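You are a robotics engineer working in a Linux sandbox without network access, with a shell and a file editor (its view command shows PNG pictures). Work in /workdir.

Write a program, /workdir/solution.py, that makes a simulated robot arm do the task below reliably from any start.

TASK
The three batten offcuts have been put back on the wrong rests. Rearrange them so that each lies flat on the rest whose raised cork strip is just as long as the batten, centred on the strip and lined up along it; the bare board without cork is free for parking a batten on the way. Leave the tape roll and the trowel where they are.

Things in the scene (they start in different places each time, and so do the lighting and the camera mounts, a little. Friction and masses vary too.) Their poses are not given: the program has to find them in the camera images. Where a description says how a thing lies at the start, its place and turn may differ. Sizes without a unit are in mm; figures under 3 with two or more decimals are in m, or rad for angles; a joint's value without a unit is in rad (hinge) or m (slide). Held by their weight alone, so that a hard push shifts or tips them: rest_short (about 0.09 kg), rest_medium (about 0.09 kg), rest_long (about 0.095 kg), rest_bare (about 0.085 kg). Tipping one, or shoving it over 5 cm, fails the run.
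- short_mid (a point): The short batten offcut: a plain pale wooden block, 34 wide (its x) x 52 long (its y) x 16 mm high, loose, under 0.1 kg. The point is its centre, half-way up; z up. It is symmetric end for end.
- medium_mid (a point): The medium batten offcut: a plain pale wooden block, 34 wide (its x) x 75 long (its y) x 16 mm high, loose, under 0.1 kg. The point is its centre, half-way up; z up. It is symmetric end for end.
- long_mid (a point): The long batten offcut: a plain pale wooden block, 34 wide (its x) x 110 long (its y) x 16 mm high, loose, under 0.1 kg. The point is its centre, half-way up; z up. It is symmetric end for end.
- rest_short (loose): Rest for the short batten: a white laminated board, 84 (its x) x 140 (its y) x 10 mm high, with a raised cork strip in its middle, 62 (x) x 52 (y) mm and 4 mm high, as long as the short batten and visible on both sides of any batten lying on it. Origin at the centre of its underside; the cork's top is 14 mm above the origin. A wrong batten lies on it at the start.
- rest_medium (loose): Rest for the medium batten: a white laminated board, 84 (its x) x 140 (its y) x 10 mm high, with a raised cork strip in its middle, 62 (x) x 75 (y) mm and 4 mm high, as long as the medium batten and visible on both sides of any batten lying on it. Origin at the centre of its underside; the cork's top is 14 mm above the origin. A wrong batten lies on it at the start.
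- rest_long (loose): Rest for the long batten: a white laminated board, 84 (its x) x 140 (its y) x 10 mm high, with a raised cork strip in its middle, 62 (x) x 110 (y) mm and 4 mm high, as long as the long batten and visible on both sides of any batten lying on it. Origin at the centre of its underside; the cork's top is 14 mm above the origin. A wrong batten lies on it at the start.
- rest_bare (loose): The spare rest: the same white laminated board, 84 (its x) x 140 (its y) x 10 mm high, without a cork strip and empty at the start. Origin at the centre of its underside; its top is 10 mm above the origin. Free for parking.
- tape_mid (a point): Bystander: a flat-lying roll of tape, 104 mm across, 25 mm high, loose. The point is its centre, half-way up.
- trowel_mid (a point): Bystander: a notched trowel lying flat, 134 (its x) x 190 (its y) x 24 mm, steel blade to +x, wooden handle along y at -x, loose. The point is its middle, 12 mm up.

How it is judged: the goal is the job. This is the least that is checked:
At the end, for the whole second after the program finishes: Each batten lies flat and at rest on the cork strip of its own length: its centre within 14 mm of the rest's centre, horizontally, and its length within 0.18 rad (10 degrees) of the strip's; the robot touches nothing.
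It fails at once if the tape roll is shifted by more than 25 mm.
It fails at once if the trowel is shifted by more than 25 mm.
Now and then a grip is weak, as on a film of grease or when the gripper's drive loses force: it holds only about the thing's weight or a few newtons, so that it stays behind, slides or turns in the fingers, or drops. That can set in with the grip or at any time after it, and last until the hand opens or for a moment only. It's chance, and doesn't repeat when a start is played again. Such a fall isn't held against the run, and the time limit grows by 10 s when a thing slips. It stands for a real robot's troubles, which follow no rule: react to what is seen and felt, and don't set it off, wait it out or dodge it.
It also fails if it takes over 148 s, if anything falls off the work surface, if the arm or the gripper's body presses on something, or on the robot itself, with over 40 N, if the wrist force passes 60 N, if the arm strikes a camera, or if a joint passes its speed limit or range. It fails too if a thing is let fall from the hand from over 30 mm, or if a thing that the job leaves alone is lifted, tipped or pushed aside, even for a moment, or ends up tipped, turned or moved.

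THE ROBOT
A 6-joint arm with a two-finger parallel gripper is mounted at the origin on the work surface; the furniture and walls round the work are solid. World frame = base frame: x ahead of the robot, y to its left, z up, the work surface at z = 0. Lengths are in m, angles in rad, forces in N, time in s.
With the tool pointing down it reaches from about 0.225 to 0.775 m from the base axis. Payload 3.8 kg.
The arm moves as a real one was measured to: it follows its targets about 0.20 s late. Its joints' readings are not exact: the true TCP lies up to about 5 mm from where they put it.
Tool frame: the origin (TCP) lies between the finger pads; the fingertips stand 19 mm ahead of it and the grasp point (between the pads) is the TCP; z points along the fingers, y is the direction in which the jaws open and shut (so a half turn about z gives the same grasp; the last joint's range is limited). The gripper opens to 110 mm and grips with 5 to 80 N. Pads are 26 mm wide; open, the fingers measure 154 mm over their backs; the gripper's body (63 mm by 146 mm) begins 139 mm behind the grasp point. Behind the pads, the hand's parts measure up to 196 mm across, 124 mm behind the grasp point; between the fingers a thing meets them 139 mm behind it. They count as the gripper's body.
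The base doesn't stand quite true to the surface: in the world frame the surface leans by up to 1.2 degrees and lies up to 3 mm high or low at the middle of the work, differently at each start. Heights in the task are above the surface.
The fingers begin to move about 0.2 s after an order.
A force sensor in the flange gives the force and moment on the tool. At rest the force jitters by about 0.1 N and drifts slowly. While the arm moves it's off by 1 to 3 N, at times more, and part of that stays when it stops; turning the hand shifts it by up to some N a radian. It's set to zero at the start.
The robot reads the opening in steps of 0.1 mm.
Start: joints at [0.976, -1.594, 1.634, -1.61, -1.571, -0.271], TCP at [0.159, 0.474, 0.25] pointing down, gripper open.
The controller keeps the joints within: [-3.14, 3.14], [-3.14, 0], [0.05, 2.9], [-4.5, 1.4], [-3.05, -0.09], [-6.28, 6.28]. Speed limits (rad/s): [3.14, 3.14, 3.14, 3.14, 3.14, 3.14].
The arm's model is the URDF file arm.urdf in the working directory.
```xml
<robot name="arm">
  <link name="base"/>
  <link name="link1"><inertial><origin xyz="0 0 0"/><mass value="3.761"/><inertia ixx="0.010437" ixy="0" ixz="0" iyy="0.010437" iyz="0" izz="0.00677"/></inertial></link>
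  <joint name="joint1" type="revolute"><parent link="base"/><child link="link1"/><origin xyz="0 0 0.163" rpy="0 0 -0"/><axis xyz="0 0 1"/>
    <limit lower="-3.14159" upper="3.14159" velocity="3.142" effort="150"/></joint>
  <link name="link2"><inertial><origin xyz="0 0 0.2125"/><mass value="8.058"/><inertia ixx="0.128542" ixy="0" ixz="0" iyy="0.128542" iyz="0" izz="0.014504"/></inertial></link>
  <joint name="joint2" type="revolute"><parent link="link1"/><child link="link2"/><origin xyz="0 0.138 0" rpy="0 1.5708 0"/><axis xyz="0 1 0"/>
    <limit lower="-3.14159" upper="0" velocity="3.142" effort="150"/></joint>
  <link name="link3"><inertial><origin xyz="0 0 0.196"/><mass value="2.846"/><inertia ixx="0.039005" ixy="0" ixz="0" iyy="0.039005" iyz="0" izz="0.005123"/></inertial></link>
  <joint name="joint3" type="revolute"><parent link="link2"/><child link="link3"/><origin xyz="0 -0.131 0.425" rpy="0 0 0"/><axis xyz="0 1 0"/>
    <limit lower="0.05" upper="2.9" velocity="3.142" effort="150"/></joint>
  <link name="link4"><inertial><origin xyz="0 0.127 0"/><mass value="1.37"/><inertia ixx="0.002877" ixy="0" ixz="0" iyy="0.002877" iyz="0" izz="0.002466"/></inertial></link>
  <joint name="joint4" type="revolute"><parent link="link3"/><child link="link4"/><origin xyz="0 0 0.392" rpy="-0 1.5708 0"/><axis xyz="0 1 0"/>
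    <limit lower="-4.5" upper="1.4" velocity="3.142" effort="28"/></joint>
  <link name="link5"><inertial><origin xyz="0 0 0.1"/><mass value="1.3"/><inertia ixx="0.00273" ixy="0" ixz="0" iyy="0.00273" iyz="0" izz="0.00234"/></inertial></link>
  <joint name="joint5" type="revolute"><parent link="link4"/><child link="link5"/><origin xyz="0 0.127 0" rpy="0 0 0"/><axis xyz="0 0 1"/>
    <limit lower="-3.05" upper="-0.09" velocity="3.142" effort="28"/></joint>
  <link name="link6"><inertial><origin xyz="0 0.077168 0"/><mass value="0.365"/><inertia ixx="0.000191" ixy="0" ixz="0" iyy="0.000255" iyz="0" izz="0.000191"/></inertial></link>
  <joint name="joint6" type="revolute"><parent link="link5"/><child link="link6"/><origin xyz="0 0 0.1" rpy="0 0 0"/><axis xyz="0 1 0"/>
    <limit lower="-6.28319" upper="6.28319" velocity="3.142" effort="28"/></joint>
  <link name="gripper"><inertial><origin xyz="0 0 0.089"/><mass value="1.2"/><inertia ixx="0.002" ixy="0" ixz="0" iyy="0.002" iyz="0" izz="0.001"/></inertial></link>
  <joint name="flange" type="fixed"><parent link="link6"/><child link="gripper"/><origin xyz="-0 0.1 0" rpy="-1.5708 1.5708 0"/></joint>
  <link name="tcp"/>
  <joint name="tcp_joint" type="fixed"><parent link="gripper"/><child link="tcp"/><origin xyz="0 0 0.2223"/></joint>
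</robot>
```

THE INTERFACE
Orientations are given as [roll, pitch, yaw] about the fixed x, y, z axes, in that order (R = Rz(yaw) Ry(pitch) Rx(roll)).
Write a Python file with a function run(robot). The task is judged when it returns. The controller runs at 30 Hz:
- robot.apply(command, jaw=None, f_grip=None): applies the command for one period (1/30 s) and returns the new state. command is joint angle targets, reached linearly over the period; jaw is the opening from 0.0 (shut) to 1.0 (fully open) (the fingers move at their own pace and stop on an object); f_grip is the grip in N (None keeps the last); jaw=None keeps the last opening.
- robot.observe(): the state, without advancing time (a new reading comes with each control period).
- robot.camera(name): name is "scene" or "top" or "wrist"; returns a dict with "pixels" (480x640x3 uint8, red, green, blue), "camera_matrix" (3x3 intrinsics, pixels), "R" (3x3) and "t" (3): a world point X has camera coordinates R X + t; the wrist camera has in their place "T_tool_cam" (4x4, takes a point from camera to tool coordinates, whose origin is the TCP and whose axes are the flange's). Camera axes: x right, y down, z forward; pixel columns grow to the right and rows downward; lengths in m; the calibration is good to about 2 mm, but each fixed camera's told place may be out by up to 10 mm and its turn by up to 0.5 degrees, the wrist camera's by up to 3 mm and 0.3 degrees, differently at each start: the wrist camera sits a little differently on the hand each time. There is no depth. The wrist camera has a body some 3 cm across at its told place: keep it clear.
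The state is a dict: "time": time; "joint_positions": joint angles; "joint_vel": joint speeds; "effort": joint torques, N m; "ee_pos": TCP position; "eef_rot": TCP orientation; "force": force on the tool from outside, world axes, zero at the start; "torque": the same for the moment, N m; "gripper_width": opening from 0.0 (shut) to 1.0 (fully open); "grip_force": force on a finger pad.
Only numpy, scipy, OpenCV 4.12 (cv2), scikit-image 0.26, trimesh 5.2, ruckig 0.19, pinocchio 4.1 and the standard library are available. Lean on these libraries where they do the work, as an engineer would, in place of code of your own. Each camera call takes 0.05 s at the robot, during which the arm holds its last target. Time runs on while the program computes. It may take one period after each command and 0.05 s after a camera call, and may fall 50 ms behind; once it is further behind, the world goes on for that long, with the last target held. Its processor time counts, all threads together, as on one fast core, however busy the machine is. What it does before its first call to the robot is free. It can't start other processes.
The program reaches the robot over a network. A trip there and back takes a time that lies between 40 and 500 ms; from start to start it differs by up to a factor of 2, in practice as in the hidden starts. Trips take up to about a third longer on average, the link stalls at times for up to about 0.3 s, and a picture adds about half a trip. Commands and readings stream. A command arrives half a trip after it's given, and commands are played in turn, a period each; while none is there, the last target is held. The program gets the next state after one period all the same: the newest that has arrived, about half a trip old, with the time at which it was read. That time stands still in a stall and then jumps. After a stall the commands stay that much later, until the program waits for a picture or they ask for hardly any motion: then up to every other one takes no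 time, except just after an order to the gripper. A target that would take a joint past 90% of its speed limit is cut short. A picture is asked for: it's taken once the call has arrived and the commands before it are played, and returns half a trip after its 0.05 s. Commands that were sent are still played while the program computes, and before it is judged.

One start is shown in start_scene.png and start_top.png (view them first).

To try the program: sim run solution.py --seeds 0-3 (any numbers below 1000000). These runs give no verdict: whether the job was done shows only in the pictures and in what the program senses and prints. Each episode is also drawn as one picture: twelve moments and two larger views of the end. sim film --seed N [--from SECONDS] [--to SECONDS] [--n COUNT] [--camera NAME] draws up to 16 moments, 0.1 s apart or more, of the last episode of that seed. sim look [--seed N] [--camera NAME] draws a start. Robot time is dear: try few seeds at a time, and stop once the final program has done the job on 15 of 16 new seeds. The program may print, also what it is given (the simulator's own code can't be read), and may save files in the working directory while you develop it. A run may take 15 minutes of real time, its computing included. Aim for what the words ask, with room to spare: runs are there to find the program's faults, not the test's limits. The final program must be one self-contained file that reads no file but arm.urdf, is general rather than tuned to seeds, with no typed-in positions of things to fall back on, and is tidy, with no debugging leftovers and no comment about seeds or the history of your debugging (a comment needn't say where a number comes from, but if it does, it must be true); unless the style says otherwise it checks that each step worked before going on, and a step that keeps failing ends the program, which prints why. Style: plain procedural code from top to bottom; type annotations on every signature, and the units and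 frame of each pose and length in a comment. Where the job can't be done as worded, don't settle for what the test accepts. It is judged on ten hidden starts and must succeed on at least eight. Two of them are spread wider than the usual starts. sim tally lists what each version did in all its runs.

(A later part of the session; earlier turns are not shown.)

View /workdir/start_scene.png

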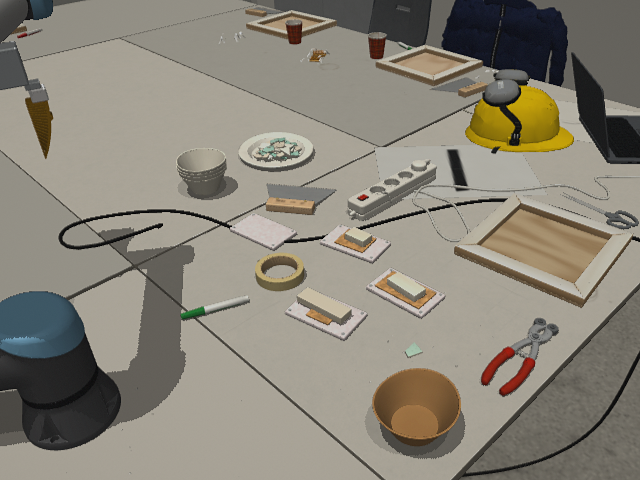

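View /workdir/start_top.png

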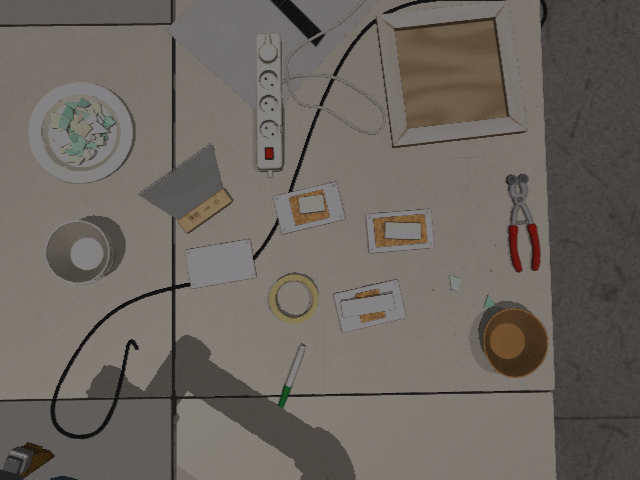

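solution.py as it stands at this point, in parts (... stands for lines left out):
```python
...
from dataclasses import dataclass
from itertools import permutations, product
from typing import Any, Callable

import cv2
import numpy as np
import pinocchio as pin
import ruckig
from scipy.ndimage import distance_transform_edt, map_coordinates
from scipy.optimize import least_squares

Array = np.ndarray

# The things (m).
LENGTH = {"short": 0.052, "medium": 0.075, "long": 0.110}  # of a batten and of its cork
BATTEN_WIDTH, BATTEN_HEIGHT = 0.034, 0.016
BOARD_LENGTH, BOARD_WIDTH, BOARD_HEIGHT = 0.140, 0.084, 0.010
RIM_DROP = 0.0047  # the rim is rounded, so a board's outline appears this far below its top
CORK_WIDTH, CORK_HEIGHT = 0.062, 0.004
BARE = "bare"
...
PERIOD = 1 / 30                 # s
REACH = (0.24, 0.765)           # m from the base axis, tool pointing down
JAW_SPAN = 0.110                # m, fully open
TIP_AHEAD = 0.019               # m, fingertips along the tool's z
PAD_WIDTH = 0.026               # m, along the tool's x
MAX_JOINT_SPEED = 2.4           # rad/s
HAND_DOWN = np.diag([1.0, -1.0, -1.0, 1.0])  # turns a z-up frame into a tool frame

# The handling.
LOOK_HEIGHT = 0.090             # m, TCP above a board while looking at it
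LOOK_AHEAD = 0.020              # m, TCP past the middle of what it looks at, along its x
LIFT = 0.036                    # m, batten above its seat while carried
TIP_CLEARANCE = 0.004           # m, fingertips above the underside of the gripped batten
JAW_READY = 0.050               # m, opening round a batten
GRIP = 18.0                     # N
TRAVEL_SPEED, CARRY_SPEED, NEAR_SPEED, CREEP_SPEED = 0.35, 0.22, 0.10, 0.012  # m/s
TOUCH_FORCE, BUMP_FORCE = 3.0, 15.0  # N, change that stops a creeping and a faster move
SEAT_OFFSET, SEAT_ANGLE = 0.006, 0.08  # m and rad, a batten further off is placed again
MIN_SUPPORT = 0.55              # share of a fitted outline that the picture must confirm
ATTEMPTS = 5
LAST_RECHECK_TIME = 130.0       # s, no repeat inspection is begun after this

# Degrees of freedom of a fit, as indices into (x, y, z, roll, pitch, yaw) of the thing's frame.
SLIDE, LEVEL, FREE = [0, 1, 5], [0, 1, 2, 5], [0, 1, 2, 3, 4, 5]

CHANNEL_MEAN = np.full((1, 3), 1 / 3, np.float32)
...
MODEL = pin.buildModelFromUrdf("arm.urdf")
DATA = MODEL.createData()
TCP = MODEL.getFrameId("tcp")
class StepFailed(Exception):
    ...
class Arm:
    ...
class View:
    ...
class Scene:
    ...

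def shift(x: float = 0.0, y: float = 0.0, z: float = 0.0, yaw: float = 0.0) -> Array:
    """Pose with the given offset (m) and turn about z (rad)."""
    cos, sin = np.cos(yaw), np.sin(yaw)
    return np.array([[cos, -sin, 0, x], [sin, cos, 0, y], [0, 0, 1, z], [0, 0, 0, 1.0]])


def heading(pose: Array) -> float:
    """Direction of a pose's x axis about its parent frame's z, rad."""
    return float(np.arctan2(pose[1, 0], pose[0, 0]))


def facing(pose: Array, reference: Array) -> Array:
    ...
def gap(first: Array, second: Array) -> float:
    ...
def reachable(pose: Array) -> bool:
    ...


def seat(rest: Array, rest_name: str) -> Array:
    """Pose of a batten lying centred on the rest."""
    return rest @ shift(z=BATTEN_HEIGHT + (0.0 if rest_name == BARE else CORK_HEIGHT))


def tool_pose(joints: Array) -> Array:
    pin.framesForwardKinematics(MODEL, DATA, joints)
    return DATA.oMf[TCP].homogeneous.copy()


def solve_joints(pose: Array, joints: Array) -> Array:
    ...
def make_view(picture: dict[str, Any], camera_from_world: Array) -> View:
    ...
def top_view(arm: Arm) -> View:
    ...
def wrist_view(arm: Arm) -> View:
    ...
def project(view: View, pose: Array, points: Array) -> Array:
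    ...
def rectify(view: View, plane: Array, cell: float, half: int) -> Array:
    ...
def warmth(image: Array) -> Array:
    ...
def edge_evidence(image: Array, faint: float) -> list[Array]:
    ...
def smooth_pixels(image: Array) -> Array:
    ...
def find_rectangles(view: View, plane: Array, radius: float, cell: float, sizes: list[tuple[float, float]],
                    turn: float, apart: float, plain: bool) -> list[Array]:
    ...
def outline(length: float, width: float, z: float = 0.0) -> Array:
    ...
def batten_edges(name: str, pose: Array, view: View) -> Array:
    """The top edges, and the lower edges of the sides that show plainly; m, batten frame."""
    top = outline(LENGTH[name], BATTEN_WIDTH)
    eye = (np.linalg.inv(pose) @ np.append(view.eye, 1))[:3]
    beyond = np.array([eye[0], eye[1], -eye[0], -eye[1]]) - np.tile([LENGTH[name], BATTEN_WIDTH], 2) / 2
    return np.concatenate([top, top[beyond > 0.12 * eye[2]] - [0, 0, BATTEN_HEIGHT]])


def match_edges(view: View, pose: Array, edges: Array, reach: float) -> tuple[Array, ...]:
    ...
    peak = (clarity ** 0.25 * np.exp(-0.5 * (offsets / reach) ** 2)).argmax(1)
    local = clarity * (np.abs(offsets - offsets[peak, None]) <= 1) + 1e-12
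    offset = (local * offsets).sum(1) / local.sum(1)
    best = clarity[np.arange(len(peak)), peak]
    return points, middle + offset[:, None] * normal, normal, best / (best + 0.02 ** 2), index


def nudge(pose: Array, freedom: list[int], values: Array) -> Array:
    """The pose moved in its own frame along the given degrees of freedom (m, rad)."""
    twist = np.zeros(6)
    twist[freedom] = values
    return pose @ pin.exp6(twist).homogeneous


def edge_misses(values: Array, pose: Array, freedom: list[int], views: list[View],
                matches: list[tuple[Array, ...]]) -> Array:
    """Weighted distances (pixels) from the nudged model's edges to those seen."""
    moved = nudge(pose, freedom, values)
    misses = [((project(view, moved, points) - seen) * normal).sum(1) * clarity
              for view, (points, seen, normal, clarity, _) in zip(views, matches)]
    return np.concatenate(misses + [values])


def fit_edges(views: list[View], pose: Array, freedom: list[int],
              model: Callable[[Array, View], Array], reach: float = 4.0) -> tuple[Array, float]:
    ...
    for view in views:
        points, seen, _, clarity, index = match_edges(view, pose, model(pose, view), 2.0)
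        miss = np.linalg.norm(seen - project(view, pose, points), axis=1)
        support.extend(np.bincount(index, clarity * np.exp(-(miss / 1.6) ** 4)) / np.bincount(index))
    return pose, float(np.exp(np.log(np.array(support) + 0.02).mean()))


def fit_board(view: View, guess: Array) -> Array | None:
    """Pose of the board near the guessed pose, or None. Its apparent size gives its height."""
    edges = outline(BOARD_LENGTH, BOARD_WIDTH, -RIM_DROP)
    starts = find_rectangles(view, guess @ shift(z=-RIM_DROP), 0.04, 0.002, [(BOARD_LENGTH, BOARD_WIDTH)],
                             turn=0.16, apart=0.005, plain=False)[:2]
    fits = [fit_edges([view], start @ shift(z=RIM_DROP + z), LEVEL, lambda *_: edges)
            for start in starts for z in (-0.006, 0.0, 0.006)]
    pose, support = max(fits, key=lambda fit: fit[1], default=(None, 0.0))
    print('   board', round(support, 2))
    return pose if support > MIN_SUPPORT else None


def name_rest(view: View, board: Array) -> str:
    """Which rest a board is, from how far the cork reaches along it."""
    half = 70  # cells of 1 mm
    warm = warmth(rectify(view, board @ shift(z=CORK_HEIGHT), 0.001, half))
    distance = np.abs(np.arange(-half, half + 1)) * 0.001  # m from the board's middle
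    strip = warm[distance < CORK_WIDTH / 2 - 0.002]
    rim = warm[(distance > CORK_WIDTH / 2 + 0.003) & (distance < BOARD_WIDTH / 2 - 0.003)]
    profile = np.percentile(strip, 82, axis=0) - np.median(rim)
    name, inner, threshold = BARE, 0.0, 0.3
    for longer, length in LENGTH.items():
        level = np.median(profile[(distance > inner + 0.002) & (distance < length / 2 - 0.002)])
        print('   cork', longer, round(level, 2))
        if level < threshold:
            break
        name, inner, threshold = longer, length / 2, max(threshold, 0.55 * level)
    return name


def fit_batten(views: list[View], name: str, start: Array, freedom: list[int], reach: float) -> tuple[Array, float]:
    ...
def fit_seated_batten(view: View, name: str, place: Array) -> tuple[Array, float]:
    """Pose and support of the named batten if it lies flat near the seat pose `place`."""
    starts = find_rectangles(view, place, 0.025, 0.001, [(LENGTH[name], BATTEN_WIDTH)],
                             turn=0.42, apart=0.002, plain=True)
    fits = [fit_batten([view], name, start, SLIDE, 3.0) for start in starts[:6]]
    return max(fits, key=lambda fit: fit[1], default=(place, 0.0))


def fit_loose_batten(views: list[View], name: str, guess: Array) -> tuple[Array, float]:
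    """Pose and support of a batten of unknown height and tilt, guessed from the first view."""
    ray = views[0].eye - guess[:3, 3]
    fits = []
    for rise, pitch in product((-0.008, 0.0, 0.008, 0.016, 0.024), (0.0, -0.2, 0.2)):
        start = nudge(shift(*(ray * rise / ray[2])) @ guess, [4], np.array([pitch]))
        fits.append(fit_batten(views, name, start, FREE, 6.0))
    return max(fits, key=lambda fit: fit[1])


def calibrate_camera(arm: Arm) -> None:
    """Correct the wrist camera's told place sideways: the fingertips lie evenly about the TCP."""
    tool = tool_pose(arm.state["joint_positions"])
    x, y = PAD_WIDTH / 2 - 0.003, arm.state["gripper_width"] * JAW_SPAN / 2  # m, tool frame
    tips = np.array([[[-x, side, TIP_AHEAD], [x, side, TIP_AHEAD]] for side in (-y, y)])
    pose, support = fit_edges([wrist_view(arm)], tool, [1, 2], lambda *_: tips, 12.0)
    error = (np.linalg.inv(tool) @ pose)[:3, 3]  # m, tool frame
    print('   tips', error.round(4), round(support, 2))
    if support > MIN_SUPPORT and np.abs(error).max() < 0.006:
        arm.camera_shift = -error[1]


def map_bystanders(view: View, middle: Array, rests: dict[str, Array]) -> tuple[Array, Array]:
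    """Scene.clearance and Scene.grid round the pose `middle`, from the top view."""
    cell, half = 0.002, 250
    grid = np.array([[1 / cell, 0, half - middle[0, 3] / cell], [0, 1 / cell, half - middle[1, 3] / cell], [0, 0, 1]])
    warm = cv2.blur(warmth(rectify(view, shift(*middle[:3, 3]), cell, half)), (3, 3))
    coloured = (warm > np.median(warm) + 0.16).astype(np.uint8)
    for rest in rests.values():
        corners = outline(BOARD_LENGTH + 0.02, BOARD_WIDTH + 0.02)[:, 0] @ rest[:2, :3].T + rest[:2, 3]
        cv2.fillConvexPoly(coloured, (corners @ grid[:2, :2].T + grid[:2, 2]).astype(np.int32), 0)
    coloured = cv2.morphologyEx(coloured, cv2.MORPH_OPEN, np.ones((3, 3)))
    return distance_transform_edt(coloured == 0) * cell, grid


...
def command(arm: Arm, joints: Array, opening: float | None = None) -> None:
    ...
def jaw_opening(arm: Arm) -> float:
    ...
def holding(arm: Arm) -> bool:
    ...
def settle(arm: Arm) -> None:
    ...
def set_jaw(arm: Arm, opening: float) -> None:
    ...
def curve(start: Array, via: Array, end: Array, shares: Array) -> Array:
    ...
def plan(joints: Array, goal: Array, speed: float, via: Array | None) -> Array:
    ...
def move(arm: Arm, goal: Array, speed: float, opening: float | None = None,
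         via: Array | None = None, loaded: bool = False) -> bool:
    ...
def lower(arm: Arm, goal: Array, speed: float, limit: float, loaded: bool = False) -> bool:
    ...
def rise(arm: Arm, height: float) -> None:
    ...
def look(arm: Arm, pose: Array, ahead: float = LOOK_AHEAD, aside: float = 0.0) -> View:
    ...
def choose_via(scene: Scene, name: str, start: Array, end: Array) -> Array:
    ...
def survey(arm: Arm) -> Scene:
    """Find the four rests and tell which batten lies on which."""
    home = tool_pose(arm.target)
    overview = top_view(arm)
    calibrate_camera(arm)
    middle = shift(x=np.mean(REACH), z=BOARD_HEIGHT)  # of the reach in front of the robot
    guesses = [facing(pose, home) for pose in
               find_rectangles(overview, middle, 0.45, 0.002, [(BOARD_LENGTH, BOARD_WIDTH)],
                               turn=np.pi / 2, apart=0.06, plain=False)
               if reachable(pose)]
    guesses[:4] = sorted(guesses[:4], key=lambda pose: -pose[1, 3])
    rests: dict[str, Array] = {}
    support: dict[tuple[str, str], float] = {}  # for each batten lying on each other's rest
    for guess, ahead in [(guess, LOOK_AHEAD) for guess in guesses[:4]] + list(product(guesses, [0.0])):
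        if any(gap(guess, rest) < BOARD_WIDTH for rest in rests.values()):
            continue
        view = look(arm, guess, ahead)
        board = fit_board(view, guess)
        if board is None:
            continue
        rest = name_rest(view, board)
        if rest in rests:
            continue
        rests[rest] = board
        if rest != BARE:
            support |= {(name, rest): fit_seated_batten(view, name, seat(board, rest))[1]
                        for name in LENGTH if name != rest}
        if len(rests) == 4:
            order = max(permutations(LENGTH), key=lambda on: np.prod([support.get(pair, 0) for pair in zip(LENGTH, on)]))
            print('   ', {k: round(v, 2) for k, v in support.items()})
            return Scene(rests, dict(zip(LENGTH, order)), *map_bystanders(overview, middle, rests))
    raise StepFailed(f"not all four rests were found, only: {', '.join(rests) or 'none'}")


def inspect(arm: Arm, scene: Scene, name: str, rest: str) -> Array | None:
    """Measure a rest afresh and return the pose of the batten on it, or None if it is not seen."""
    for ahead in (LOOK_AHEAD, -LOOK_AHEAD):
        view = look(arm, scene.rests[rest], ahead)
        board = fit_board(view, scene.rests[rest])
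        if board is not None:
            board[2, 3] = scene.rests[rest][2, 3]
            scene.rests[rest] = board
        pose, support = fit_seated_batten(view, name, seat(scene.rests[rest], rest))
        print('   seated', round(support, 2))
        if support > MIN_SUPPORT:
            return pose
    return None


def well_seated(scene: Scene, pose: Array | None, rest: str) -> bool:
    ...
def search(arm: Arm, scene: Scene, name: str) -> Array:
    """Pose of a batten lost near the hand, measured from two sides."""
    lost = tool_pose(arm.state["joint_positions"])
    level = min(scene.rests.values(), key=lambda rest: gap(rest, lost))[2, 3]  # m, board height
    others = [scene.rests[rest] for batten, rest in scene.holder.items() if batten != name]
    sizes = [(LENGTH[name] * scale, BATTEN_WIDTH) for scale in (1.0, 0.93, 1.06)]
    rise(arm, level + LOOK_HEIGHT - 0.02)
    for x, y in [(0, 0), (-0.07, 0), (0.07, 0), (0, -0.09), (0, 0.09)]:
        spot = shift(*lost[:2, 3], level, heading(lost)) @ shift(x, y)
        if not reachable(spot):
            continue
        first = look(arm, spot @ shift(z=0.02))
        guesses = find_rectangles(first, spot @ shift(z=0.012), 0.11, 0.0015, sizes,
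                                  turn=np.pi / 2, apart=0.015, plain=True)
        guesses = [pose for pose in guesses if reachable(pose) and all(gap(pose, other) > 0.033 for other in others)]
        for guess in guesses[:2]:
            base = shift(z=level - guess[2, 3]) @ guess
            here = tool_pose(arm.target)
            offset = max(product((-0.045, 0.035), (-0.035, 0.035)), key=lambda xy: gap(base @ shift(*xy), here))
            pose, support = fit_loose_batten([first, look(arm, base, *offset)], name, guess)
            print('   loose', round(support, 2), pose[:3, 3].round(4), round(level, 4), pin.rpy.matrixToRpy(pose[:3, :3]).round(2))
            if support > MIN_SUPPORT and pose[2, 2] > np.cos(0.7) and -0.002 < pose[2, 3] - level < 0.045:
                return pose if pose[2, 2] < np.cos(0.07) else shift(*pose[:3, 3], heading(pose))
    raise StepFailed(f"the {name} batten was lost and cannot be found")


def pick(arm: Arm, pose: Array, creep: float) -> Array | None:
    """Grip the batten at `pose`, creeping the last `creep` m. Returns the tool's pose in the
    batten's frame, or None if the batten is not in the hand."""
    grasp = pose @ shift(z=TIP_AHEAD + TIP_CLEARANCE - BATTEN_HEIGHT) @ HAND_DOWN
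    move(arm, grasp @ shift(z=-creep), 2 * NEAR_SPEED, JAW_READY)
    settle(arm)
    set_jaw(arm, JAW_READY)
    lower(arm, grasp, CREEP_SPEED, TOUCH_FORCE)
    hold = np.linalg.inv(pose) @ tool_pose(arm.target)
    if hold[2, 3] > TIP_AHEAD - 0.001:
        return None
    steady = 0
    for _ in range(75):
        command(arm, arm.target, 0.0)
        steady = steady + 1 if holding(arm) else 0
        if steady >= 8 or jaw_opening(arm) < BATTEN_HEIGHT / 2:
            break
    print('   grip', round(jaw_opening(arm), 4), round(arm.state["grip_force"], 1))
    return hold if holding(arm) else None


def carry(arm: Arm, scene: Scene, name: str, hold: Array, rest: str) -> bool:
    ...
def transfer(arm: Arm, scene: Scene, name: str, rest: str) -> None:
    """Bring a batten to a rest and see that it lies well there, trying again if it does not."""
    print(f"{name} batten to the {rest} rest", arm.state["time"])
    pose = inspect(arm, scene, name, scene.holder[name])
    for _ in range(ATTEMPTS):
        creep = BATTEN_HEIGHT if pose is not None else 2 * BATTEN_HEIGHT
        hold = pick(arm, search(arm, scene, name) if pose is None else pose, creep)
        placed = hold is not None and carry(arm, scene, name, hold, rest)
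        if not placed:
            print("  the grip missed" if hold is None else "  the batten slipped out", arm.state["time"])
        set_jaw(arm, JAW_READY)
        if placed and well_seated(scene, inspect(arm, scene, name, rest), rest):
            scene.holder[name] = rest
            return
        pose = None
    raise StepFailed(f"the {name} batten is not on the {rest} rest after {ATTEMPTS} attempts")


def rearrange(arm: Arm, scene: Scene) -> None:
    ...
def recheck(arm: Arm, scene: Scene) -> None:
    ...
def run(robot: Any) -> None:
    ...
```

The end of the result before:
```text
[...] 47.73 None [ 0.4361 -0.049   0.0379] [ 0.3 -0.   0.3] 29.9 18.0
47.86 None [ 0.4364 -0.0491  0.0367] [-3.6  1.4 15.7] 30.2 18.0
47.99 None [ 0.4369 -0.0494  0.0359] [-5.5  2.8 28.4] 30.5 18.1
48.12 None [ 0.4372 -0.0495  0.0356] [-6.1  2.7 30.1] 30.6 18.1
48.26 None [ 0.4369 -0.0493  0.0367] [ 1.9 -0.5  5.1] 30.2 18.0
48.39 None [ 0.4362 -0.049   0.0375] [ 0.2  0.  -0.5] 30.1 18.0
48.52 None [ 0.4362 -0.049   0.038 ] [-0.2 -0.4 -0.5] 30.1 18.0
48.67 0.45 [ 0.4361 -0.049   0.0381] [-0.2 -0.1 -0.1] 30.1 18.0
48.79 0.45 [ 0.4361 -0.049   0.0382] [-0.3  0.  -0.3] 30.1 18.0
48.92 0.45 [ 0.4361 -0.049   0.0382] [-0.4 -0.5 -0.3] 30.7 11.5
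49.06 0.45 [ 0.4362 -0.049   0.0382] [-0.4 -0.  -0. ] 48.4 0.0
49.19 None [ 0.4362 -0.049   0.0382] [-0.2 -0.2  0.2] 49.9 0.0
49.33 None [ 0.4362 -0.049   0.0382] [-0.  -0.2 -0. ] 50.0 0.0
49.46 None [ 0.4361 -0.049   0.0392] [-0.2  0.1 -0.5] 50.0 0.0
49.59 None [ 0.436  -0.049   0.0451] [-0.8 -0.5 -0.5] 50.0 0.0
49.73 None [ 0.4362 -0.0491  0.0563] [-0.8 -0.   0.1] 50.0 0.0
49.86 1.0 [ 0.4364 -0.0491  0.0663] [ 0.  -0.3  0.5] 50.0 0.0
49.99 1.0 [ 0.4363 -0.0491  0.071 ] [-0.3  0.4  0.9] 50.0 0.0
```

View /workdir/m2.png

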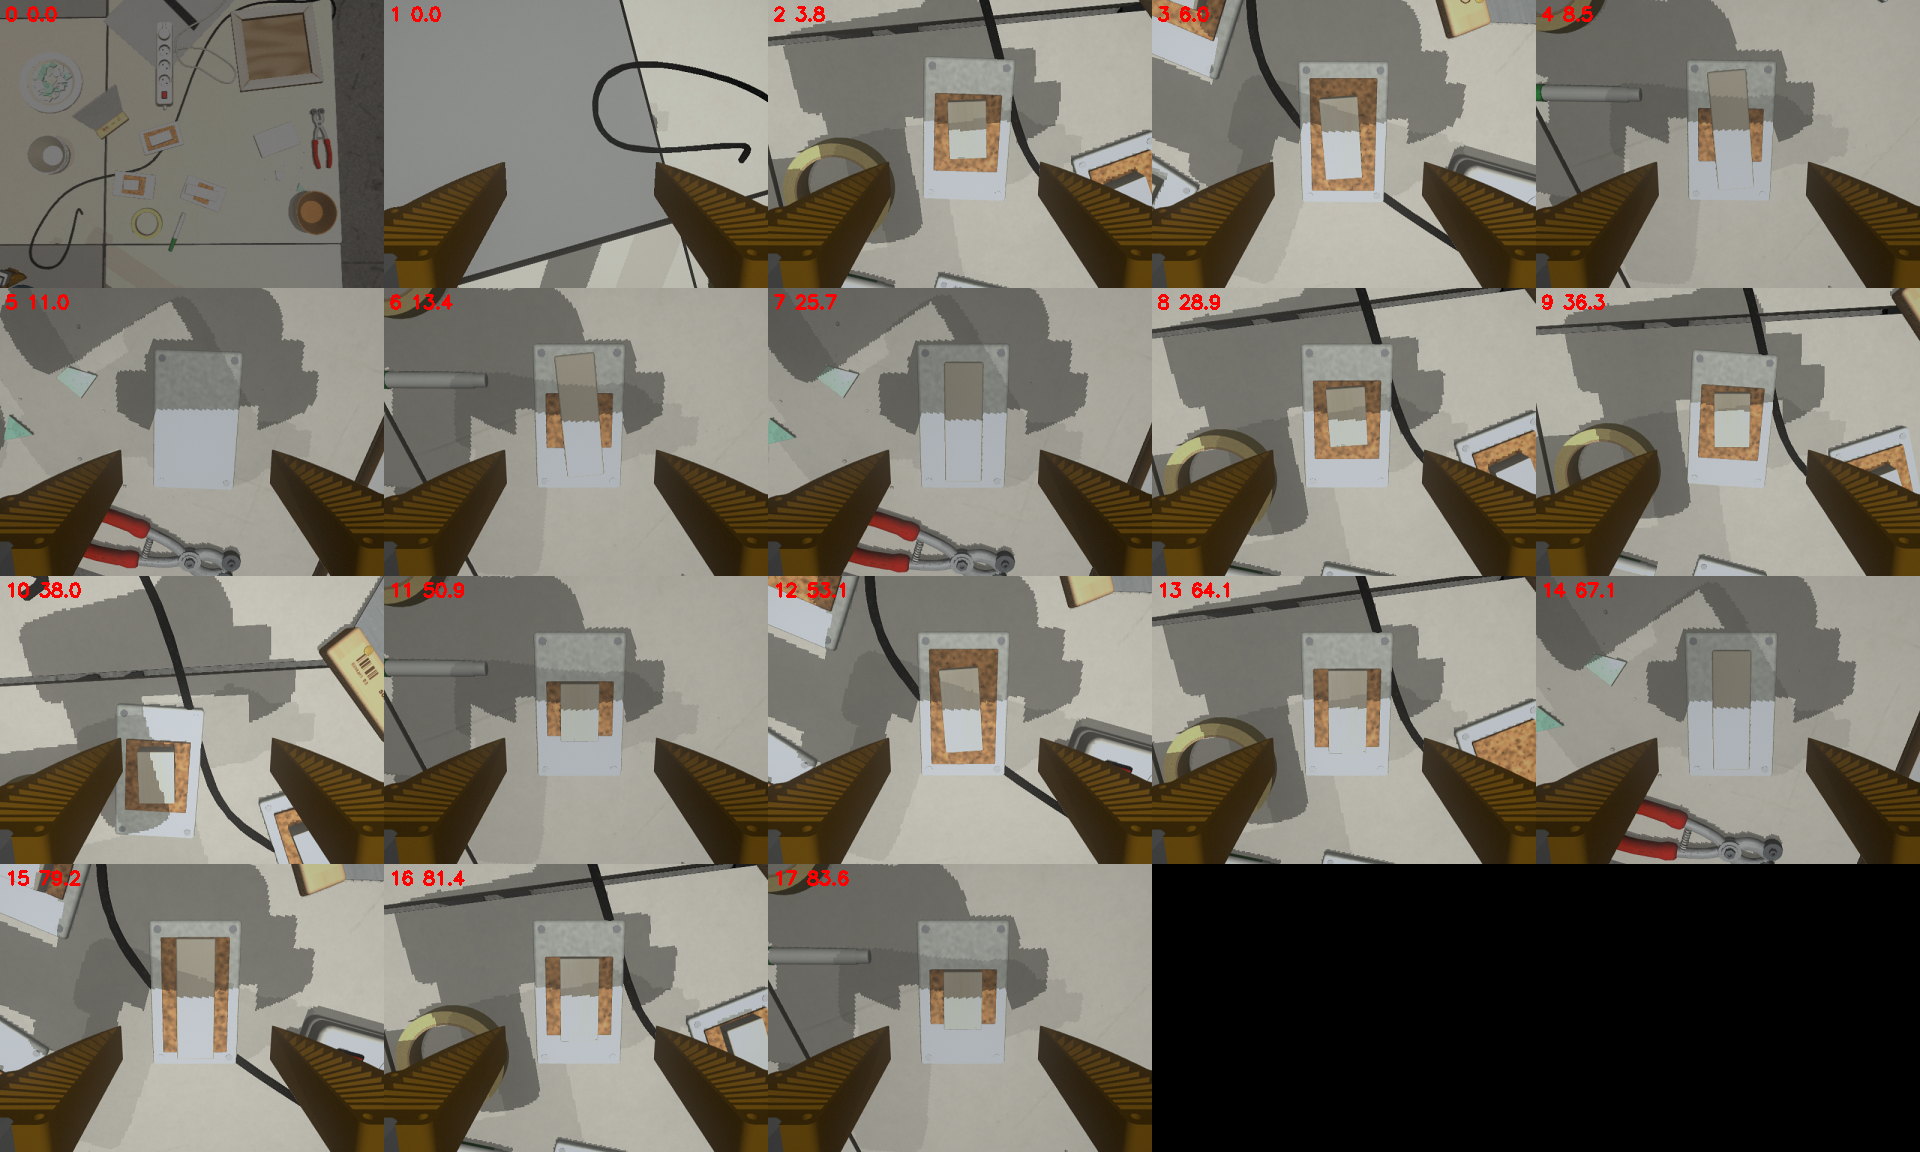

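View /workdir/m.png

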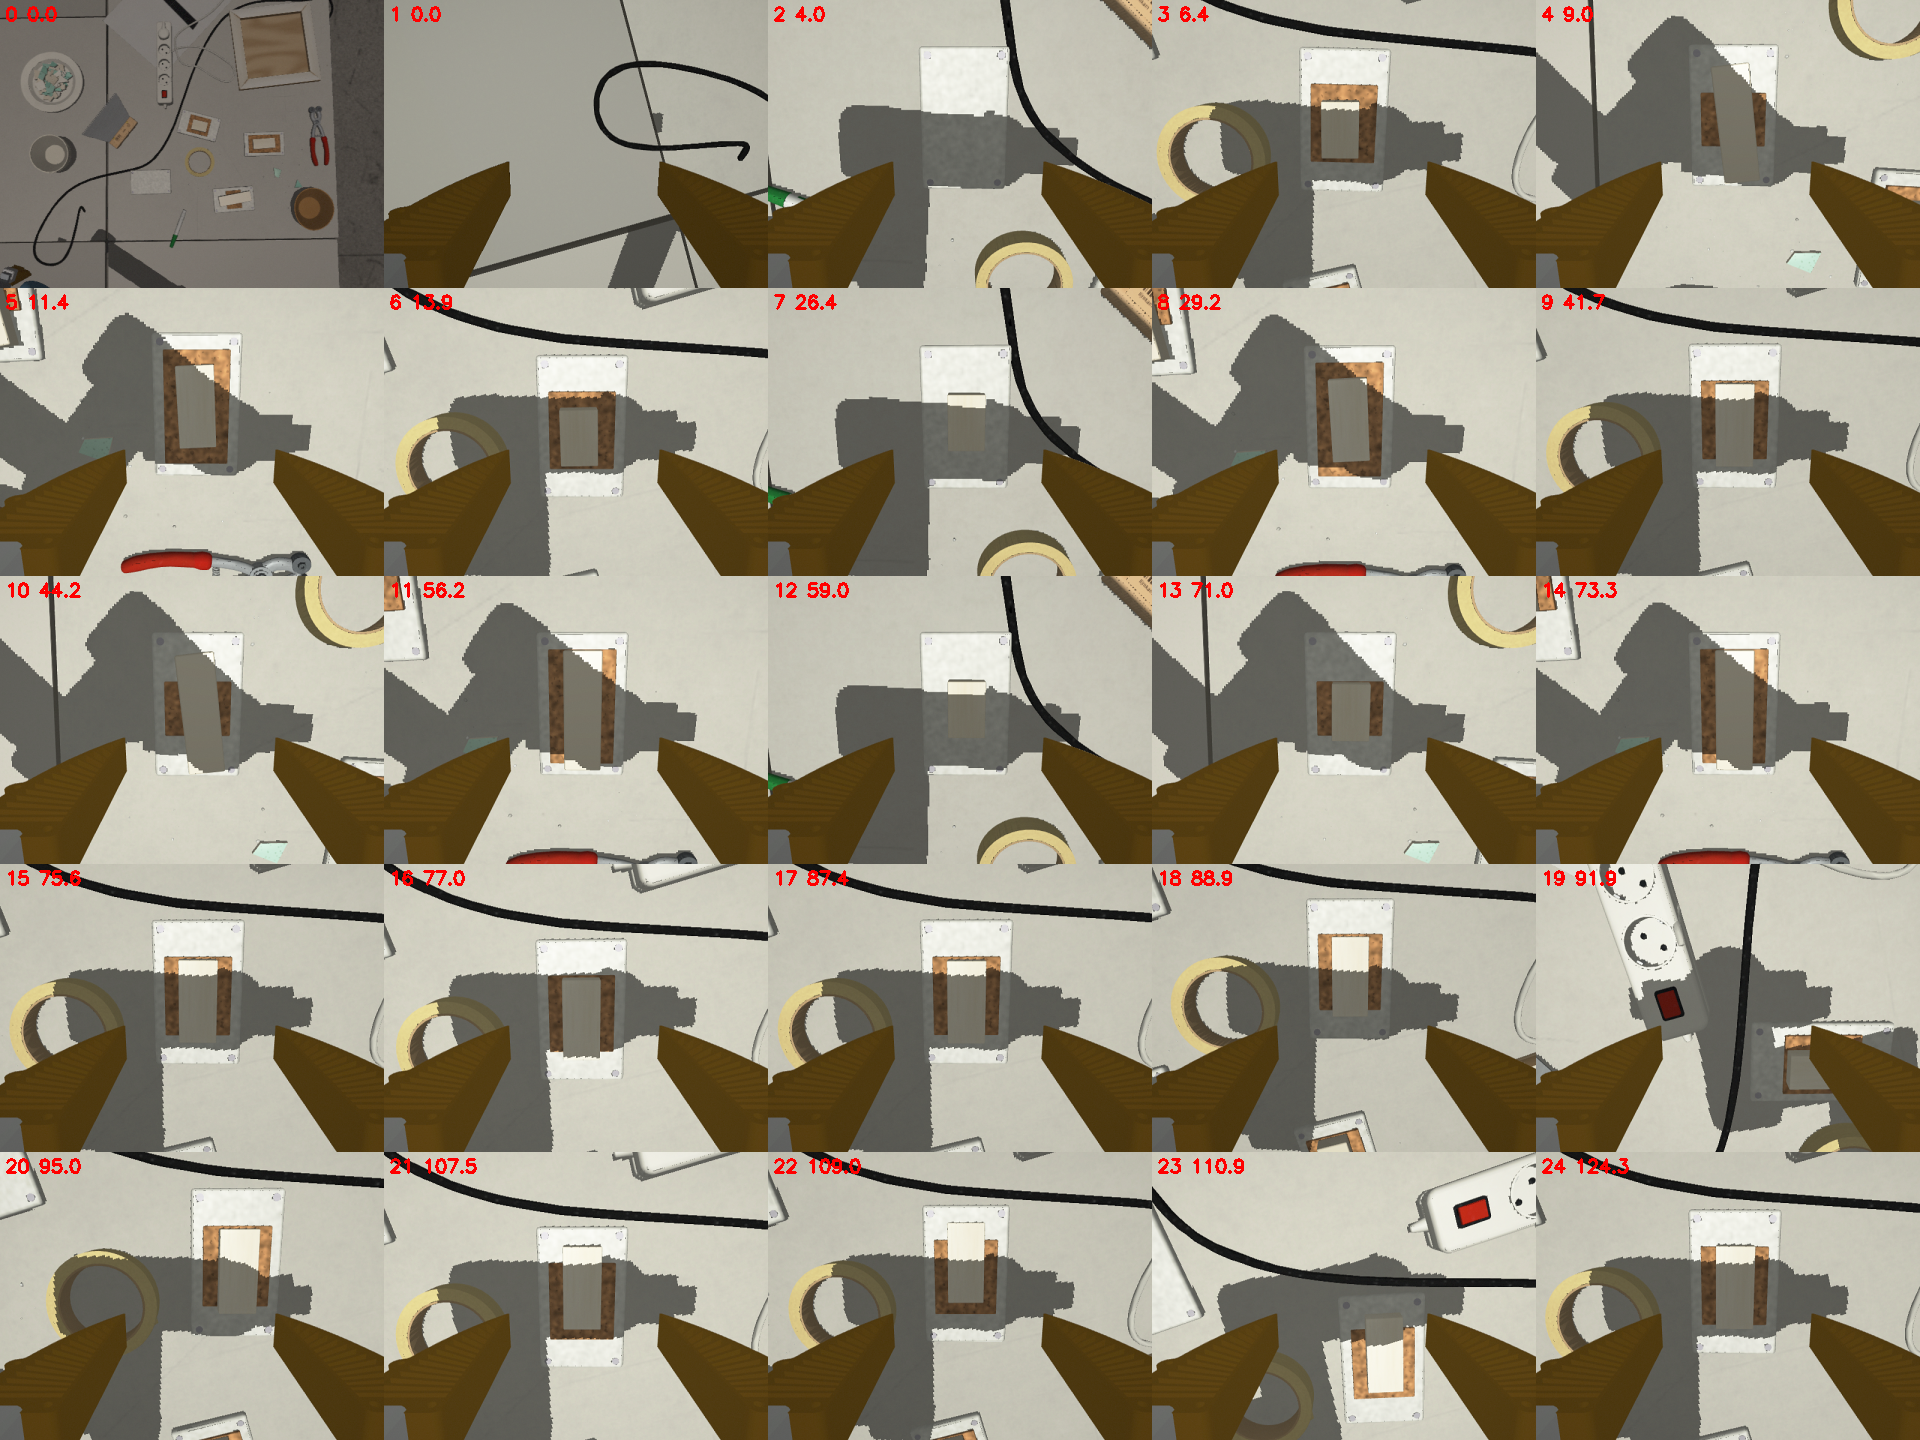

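```bash
cd /workdir; python - <<'E'
s=open('solution.py').read()
def R(a,b):
    global s
    assert s.count(a)==1,a
    s=s.replace(a,b)
def B(a,b,new):
    global s
    i=s.index(a);j=s.index(b,i);s=s[:i]+new+s[j:]
R("GRIP = 18.0 ","GRIP = 14.0 ")
R("0.10, 0.012  # m/s","0.10, 0.010  # m/s")
R("MIN_SUPPORT = 0.55 ","MIN_SUPPORT = 0.70 ")
R("import least_squares","import least_squares, linprog")
B("def fit_board(","def name_rest",'''def rest_edges(rest: str) -> Array:
    """The outlines of a rest's board and cork; m, board frame."""
    board = outline(BOARD_LENGTH, BOARD_WIDTH, -RIM_DROP)
    return board if rest == BARE else np.concatenate([board, outline(LENGTH[rest], CORK_WIDTH, CORK_HEIGHT)])


def fit_board(view: View, guess: Array) -> tuple[Array, str] | None:
    """Pose and name of the rest near the guessed pose, or None. Its apparent size gives its height."""
    rim = rest_edges(BARE)
    starts = find_rectangles(view, guess @ shift(z=-RIM_DROP), 0.04, 0.002, [(BOARD_LENGTH, BOARD_WIDTH)],
                             turn=0.16, apart=0.004, plain=False)
    starts = [start @ shift(z=RIM_DROP + z) for start in starts[:8] for z in (-0.005, 0.005)] + [guess]
    pose, support = max((fit_edges([view], start, LEVEL, lambda *_: rim) for start in starts), key=lambda fit: fit[1])
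    rest = name_rest(view, pose)
    pose, whole = fit_edges([view], pose, LEVEL, lambda *_: rest_edges(rest), 2.0)
    print('   board', rest, round(support, 2), round(whole, 2), pose[:3, 3].round(4))
    return (pose, rest) if support > MIN_BOARD_SUPPORT else None


''')
R("ATTEMPTS = 5","MIN_BOARD_SUPPORT = 0.80\nATTEMPTS = 5")
R("        print('   cork', longer, round(level, 2))\n","")
R('''        board = fit_board(view, guess)
        if board is None:
            continue
        rest = name_rest(view, board)
        if rest in rests:
            continue
''','''        found = fit_board(view, guess)
        if found is None or found[1] in rests:
            continue
        board, rest = found
''')
R('''        board = fit_board(view, scene.rests[rest])
        if board is not None:
            board[2, 3] = scene.rests[rest][2, 3]
            scene.rests[rest] = board
''','''        found = fit_board(view, scene.rests[rest])
        if found is not None and abs(found[0][2, 3] - scene.rests[rest][2, 3]) < 0.004:
            scene.rests[rest] = found[0]
''')
B("def fit_loose_batten(","def calibrate_camera",'''def slide_to_height(pose: Array, view: View, height: float) -> Array:
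    """The pose moved along the view's line of sight to a world height (m)."""
    ray = view.eye - pose[:3, 3]
    return shift(*(ray * (height - pose[2, 3]) / ray[2])) @ pose


def fit_resting_batten(views: list[View], scene: Scene, name: str, pose: Array,
                       bias: tuple[float, float] = (0.0, 0.0)) -> tuple[Array, float]:
    """Pose and support of a fallen batten, whose height and tilt follow from what lies under it."""
    for reach in (5.0, 3.0):
        resting = resting_pose(scene, name, pose, bias)
        resting[:3, 3] = slide_to_height(pose, views[0], resting[2, 3])[:3, 3]
        pose, support = fit_batten(views, name, resting, SLIDE, reach)
    return pose, support


def fit_fallen_batten(views: list[View], scene: Scene, name: str, guess: Array) -> tuple[Array, float]:
    """Pose and support of a fallen batten seen from two sides.

    A pose on the table or the rests is preferred; a free one covers leaning on something else.
    """
    biases = [(0.0, 0.0), (0.004, 0.0), (-0.004, 0.0), (0.0, 0.004), (0.0, -0.004)]  # m, batten frame
    resting = max((fit_resting_batten(views, scene, name, guess, bias) for bias in biases), key=lambda fit: fit[1])
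    print('   resting', round(resting[1], 2), resting[0][:3, 3].round(4), pin.rpy.matrixToRpy(resting[0][:3, :3]).round(2))
    if resting[1] > 0.85:
        return resting
    starts = [nudge(slide_to_height(guess, views[0], guess[2, 3] + up), [4], np.array([pitch]))
              for up, pitch in product((-0.006, 0.002, 0.010, 0.018, 0.026), (0.0, -0.25, 0.25))]
    pose, support = max((fit_batten(views, name, start, FREE, 6.0) for start in starts), key=lambda fit: fit[1])
    above_table = pose[2, 3] - board_level(scene, pose) + BOARD_HEIGHT  # m
    print('   free', round(support, 2), pose[:3, 3].round(4), pin.rpy.matrixToRpy(pose[:3, :3]).round(2))
    possible = pose[2, 2] > np.cos(0.7) and BATTEN_HEIGHT < above_table < 0.055
    return (pose, support) if possible and support > resting[1] + 0.1 else resting


''')
R("def tool_pose(",'''def transform(pose: Array, points: Array) -> Array:
    """Points (m) given in the pose's frame, in its parent frame."""
    return points @ pose[:3, :3].T + pose[:3, 3]


def board_level(scene: Scene, pose: Array) -> float:
    """World height (m) that a board's top would have at the pose, the surface leaning a little."""
    weights = [(gap(rest, pose) + 0.01) ** -4 for rest in scene.rests.values()]
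    return float(np.average([rest[2, 3] for rest in scene.rests.values()], weights=weights))


def floor_heights(scene: Scene, pose: Array, points: Array) -> Array:
    """World height (m) of the table, board or cork under points (m) given in the pose's frame."""
    heights = np.full(len(points), board_level(scene, pose) - BOARD_HEIGHT)
    for name, rest in scene.rests.items():
        x, y, _ = np.abs(transform(np.linalg.inv(rest) @ pose, points)).T  # m, board frame
        heights += BOARD_HEIGHT * ((x < BOARD_LENGTH / 2) & (y < BOARD_WIDTH / 2))
        heights += CORK_HEIGHT * ((x < LENGTH.get(name, 0.0) / 2) & (y < CORK_WIDTH / 2))
    return heights


def resting_pose(scene: Scene, name: str, pose: Array, bias: tuple[float, float]) -> Array:
    """The pose in which a batten comes to lie here: the one with its weight lowest.

    `bias` (m, batten frame) moves the weight, to try either outcome where it is nearly balanced.
    """
    level = shift(*pose[:3, 3], heading(pose))
    grid = np.array(list(product(np.linspace(-0.5, 0.5, 25) * LENGTH[name],
                                 np.linspace(-0.5, 0.5, 11) * BATTEN_WIDTH, [0.0])))
    underside = linprog([*bias, 1.0], -(grid + [0, 0, 1]), -floor_heights(scene, level, grid), bounds=(None, None))
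    slope_x, slope_y, height = underside.x
    level[2, 3] = height + BATTEN_HEIGHT * np.sqrt(1 + slope_x ** 2 + slope_y ** 2)
    return nudge(level, [3, 4], np.arctan([slope_y, -slope_x]))


def choose_grasp(scene: Scene, name: str, pose: Array) -> Array:
    """Tool pose for a batten: at its middle, unless a board under a finger keeps the grip shallow there."""
    tips = np.array(list(product(np.linspace(-0.5, 0.5, 7) * PAD_WIDTH,
                                 np.outer([-1, 1], [BATTEN_WIDTH / 2, JAW_READY / 2 + 0.004]).ravel(),
                                 [TIP_AHEAD])))  # m, tool frame
    options = []
    for along in np.array([0.0, 0.25, -0.25]) * LENGTH[name]:
        grasp = pose @ shift(along, z=TIP_AHEAD + TIP_CLEARANCE - BATTEN_HEIGHT) @ HAND_DOWN
        raised = max(0.0, np.max(floor_heights(scene, grasp, tips) + 0.001 - transform(grasp, tips)[:, 2]))
        options.append((raised + 0.1 * abs(along), grasp @ shift(z=-raised)))
    return min(options, key=lambda option: option[0])[1]


def tool_pose(''')
i=s.index("def nudge(");j=s.index("def edge_misses");nd=s[i:j];s=s[:i]+s[j:]
R("def heading(",nd+"def heading(")
R("corners = outline(BOARD_LENGTH + 0.02, BOARD_WIDTH + 0.02)[:, 0] @ rest[:2, :3].T + rest[:2, 3]","corners = transform(rest, outline(BOARD_LENGTH + 0.02, BOARD_WIDTH + 0.02)[:, 0])[:, :2]")
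R("eye = (np.linalg.inv(pose) @ np.append(view.eye, 1))[:3]","eye = transform(np.linalg.inv(pose), view.eye)")
R("    level = min(scene.rests.values(), key=lambda rest: gap(rest, lost))[2, 3]  # m, board height\n","    level = board_level(scene, lost)\n")
B("        guesses = [pose for pose in guesses if reachable","    raise StepFailed(f\"the {name} batten was lost",'''        fits = [fit_resting_batten([first], scene, name, pose) for pose in guesses
                if reachable(pose) and all(gap(pose, other) > 0.033 for other in others)]
        print('   guesses', [round(float(f[1]), 2) for f in fits])
        for guess, support in sorted(fits, key=lambda fit: -fit[1])[:2]:
            if support < 0.5:
                break
            hand = tool_pose(arm.target)
            base = facing(shift(*guess[:2, 3], level, heading(guess)), hand)
            offset = max(product((-0.04, 0.035), (-0.03, 0.03)), key=lambda xy: gap(base @ shift(*xy), hand))
            pose, support = fit_fallen_batten([first, look(arm, base, *offset)], scene, name, facing(guess, hand))
            if support > MIN_SUPPORT:
                return pose
''')
B("def pick(","    move(arm, grasp @",'''def pick(arm: Arm, scene: Scene, name: str, pose: Array, creep: float) -> Array | None:
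    """Grip the batten at `pose`, creeping the last `creep` m.

    Returns the tool's pose in the batten's frame, or None if the batten is not in the hand.
    """
    grasp = choose_grasp(scene, name, pose)
''')
R("pick(arm, search(","pick(arm, scene, name, search(")
R("else 2 * BATTEN_HEIGHT","else 1.5 * BATTEN_HEIGHT")
open('solution.py','w').write(s)
E
cat > dev/t5.py <<'E'
import sys,pickle,time;sys.path.insert(0,'.')
import solution as S
from solution import *
np.set_printoptions(precision=4,suppress=True,linewidth=200)
S.print=lambda *a:print(*a,end=' ')
for r in sys.argv[1:]:
    p,l=pickle.load(open(f'dev/rec/{r}.pkl','rb'));print('==',r)
    for i,(n,c,s) in enumerate(p):
        if i<2:continue
        T=tool_pose(s['joint_positions']);view=make_view(c,np.linalg.inv(T@c['T_tool_cam']))
        g=T@HAND_DOWN@shift(-.02+.01,.007,-.09,.03);t=time.time();print(i,end='')
        f=fit_board(view,g);print(round(time.time()-t,2))
E
python dev/t5.py 0 1 2 3 4
```

```text
== 0
2   board medium 1.0 0.93 [0.41   0.1626 0.0053] 0.12
3   board bare 1.0 0.99 [ 0.6128 -0.0457  0.0022] 0.11
4   board short 0.98 0.8 [ 0.5815 -0.2154 -0.0005] 0.14
5   board long 0.97 0.99 [ 0.3874 -0.2401 -0.0015] 0.14
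6   board short 1.0 0.79 [ 0.5814 -0.2152 -0.0002] 0.14
7   board bare 1.0 1.0 [ 0.6129 -0.0453  0.0025] 0.12
8   board medium 0.99 0.97 [0.4102 0.1629 0.0058] 0.14
9   board short 0.99 0.89 [ 0.5814 -0.2144  0.0018] 0.11
10   board long 0.99 0.99 [ 0.3875 -0.24   -0.0014] 0.13
11   board medium 0.99 0.9 [0.4103 0.1622 0.004 ] 0.14
12   board bare 0.99 0.99 [ 0.6128 -0.0453  0.0027] 0.12
13   board long 0.99 0.87 [ 0.3877 -0.241  -0.0028] 0.12
14   board short 1.0 0.9 [ 0.5814 -0.2151  0.0001] 0.14
15   board medium 1.0 0.92 [0.4105 0.163  0.0055] 0.15
== 1
2   board bare 0.99 0.97 [0.5283 0.1614 0.0051] 0.09
3   board long 0.97 0.96 [ 0.5271 -0.0945  0.0072] 0.13
4   board short 0.99 0.7 [ 0.6446 -0.2206  0.011 ] 0.1
5   board medium 1.0 0.92 [ 0.3837 -0.2362  0.0083] 0.12
6   board long 0.99 0.88 [ 0.5268 -0.095   0.0071] 0.13
7   board bare 0.98 0.96 [0.5282 0.161  0.005 ] 0.1
8   board short 0.98 0.62 [ 0.6445 -0.2208  0.011 ] 0.1
9   board long 0.99 0.74 [ 0.5271 -0.0943  0.0096] 0.12
10   board medium 0.98 0.9 [ 0.3833 -0.2362  0.0081] 0.1
11   board short 0.97 0.67 [ 0.6445 -0.221   0.0106] 0.13
12   board bare 0.99 0.96 [0.5282 0.161  0.005 ] 0.1
13   board medium 0.99 0.84 [ 0.3834 -0.2365  0.0082] 0.11
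14   board long 0.97 0.8 [ 0.527  -0.0943  0.009 ] 0.12
15   board short 0.98 0.69 [ 0.6445 -0.221   0.0105] 0.1
== 2
2   board medium 1.0 0.99 [0.462  0.1861 0.0063] 0.14
3   board long 1.0 0.99 [0.6237 0.0922 0.0053] 0.14
4   board short 1.0 0.78 [ 0.4329 -0.0477  0.0029] 0.14
5   board bare 0.99 0.99 [ 0.617  -0.3047 -0.0009] 0.14
6   board short 1.0 0.78 [ 0.433  -0.0477  0.003 ] 0.13
7   board bare 0.99 0.99 [ 0.617  -0.3045 -0.0007] 0.15
8   board medium 0.98 0.99 [0.4621 0.1862 0.0064] 0.15
9   board medium 1.0 0.99 [0.462  0.1858 0.0057] 0.15
10   board bare 0.3 0.29 [ 0.5368  0.2199 -0.0004] 0.14
11   board short 1.0 0.89 [ 0.4337 -0.0479  0.0029] 0.11
12   board long 1.0 1.0 [0.6238 0.0923 0.0053] 0.12
13   board medium 0.99 0.86 [0.4621 0.1862 0.0066] 0.15
14   board bare 1.0 1.0 [ 0.617  -0.3045 -0.0005] 0.13
15   board long 1.0 0.88 [0.6239 0.0923 0.0057] 0.12
16   board medium 0.99 0.86 [0.4621 0.1862 0.0067] 0.15
17   board short 1.0 0.88 [ 0.4337 -0.0478  0.003 ] 0.12
== 3
2   board bare 1.01 1.01 [0.4542 0.1716 0.0048] 0.11
3   board medium 1.0 1.0 [ 0.6244 -0.0115  0.003 ] 0.15
4   board short 1.01 0.79 [ 0.5023 -0.1798 -0.0004] 0.1
5   board long 1.0 1.01 [ 0.6465 -0.2004  0.0001] 0.15
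6   board medium 1.0 1.01 [ 0.6248 -0.0116  0.0031] 0.14
7   board bare 1.01 1.01 [0.4545 0.1717 0.0051] 0.13
8   board long 1.01 1.01 [ 0.6466 -0.2005  0.0003] 0.11
9   board medium 0.98 0.89 [ 0.6248 -0.0115  0.0031] 0.1
10   board short 1.01 0.79 [ 0.5024 -0.1799 -0.0001] 0.1
11   board long 1.01 0.9 [ 0.6466 -0.2005  0.0004] 0.12
12   board bare 1.0 1.0 [0.4545 0.1716 0.0053] 0.13
13   board short 1.01 0.9 [ 0.5024 -0.18   -0.0001] 0.13
14   board long 1.01 0.9 [ 0.6466 -0.2004  0.0005] 0.12
15   board medium 1.0 0.89 [ 0.6248 -0.0116  0.0032] 0.12
== 4
2   board bare 0.93 0.93 [0.4684 0.1329 0.0025] 0.15
3   board medium 0.95 0.97 [ 0.6635 -0.0367  0.0053] 0.15
4   board short 0.89 0.74 [ 0.4053 -0.1517  0.0009] 0.15
5   board long 0.94 0.96 [ 0.5965 -0.2628  0.0031] 0.15
6   board medium 0.96 0.99 [ 0.6633 -0.0367  0.0055] 0.13
7   board bare 0.98 0.98 [0.4684 0.1338 0.0037] 0.11
8   board long 0.95 0.97 [ 0.5963 -0.2633  0.0023] 0.12
9   board medium 0.97 0.86 [ 0.6639 -0.0376  0.0041] 0.15
10   board short 0.95 0.78 [ 0.4051 -0.1518  0.0004] 0.12
11   board long 0.96 0.88 [ 0.5964 -0.2629  0.0029] 0.12
12   board bare 0.96 0.96 [0.4683 0.1328 0.0015] 0.16
13   board short 0.94 0.87 [ 0.405  -0.1517  0.0002] 0.14
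14   board long 0.97 0.89 [ 0.5964 -0.2629  0.0029] 0.12
15   board medium 0.97 0.87 [ 0.6638 -0.0375  0.0042] 0.16
16   board medium 0.96 0.89 [ 0.6637 -0.0369  0.0055] 0.12
17   board medium 0.98 0.88 [ 0.6638 -0.0376  0.0041] 0.16
18   board medium 0.94 0.87 [ 0.6644 -0.0369  0.0073] 0.13
19   board bare 0.34 0.34 [ 0.7053  0.0315 -0.0033] 0.16
20   board medium 0.93 0.85 [ 0.6643 -0.0379  0.0039] 0.13
21   board medium 0.96 0.92 [ 0.6638 -0.0381  0.0042] 0.13
22   board medium 0.83 0.86 [ 0.6644 -0.0368  0.0055] 0.18
23   board long 0.46 0.39 [ 0.6725 -0.0055  0.0054] 0.15
24   board medium 0.94 0.85 [ 0.6646 -0.0374  0.0054] 0.16
```

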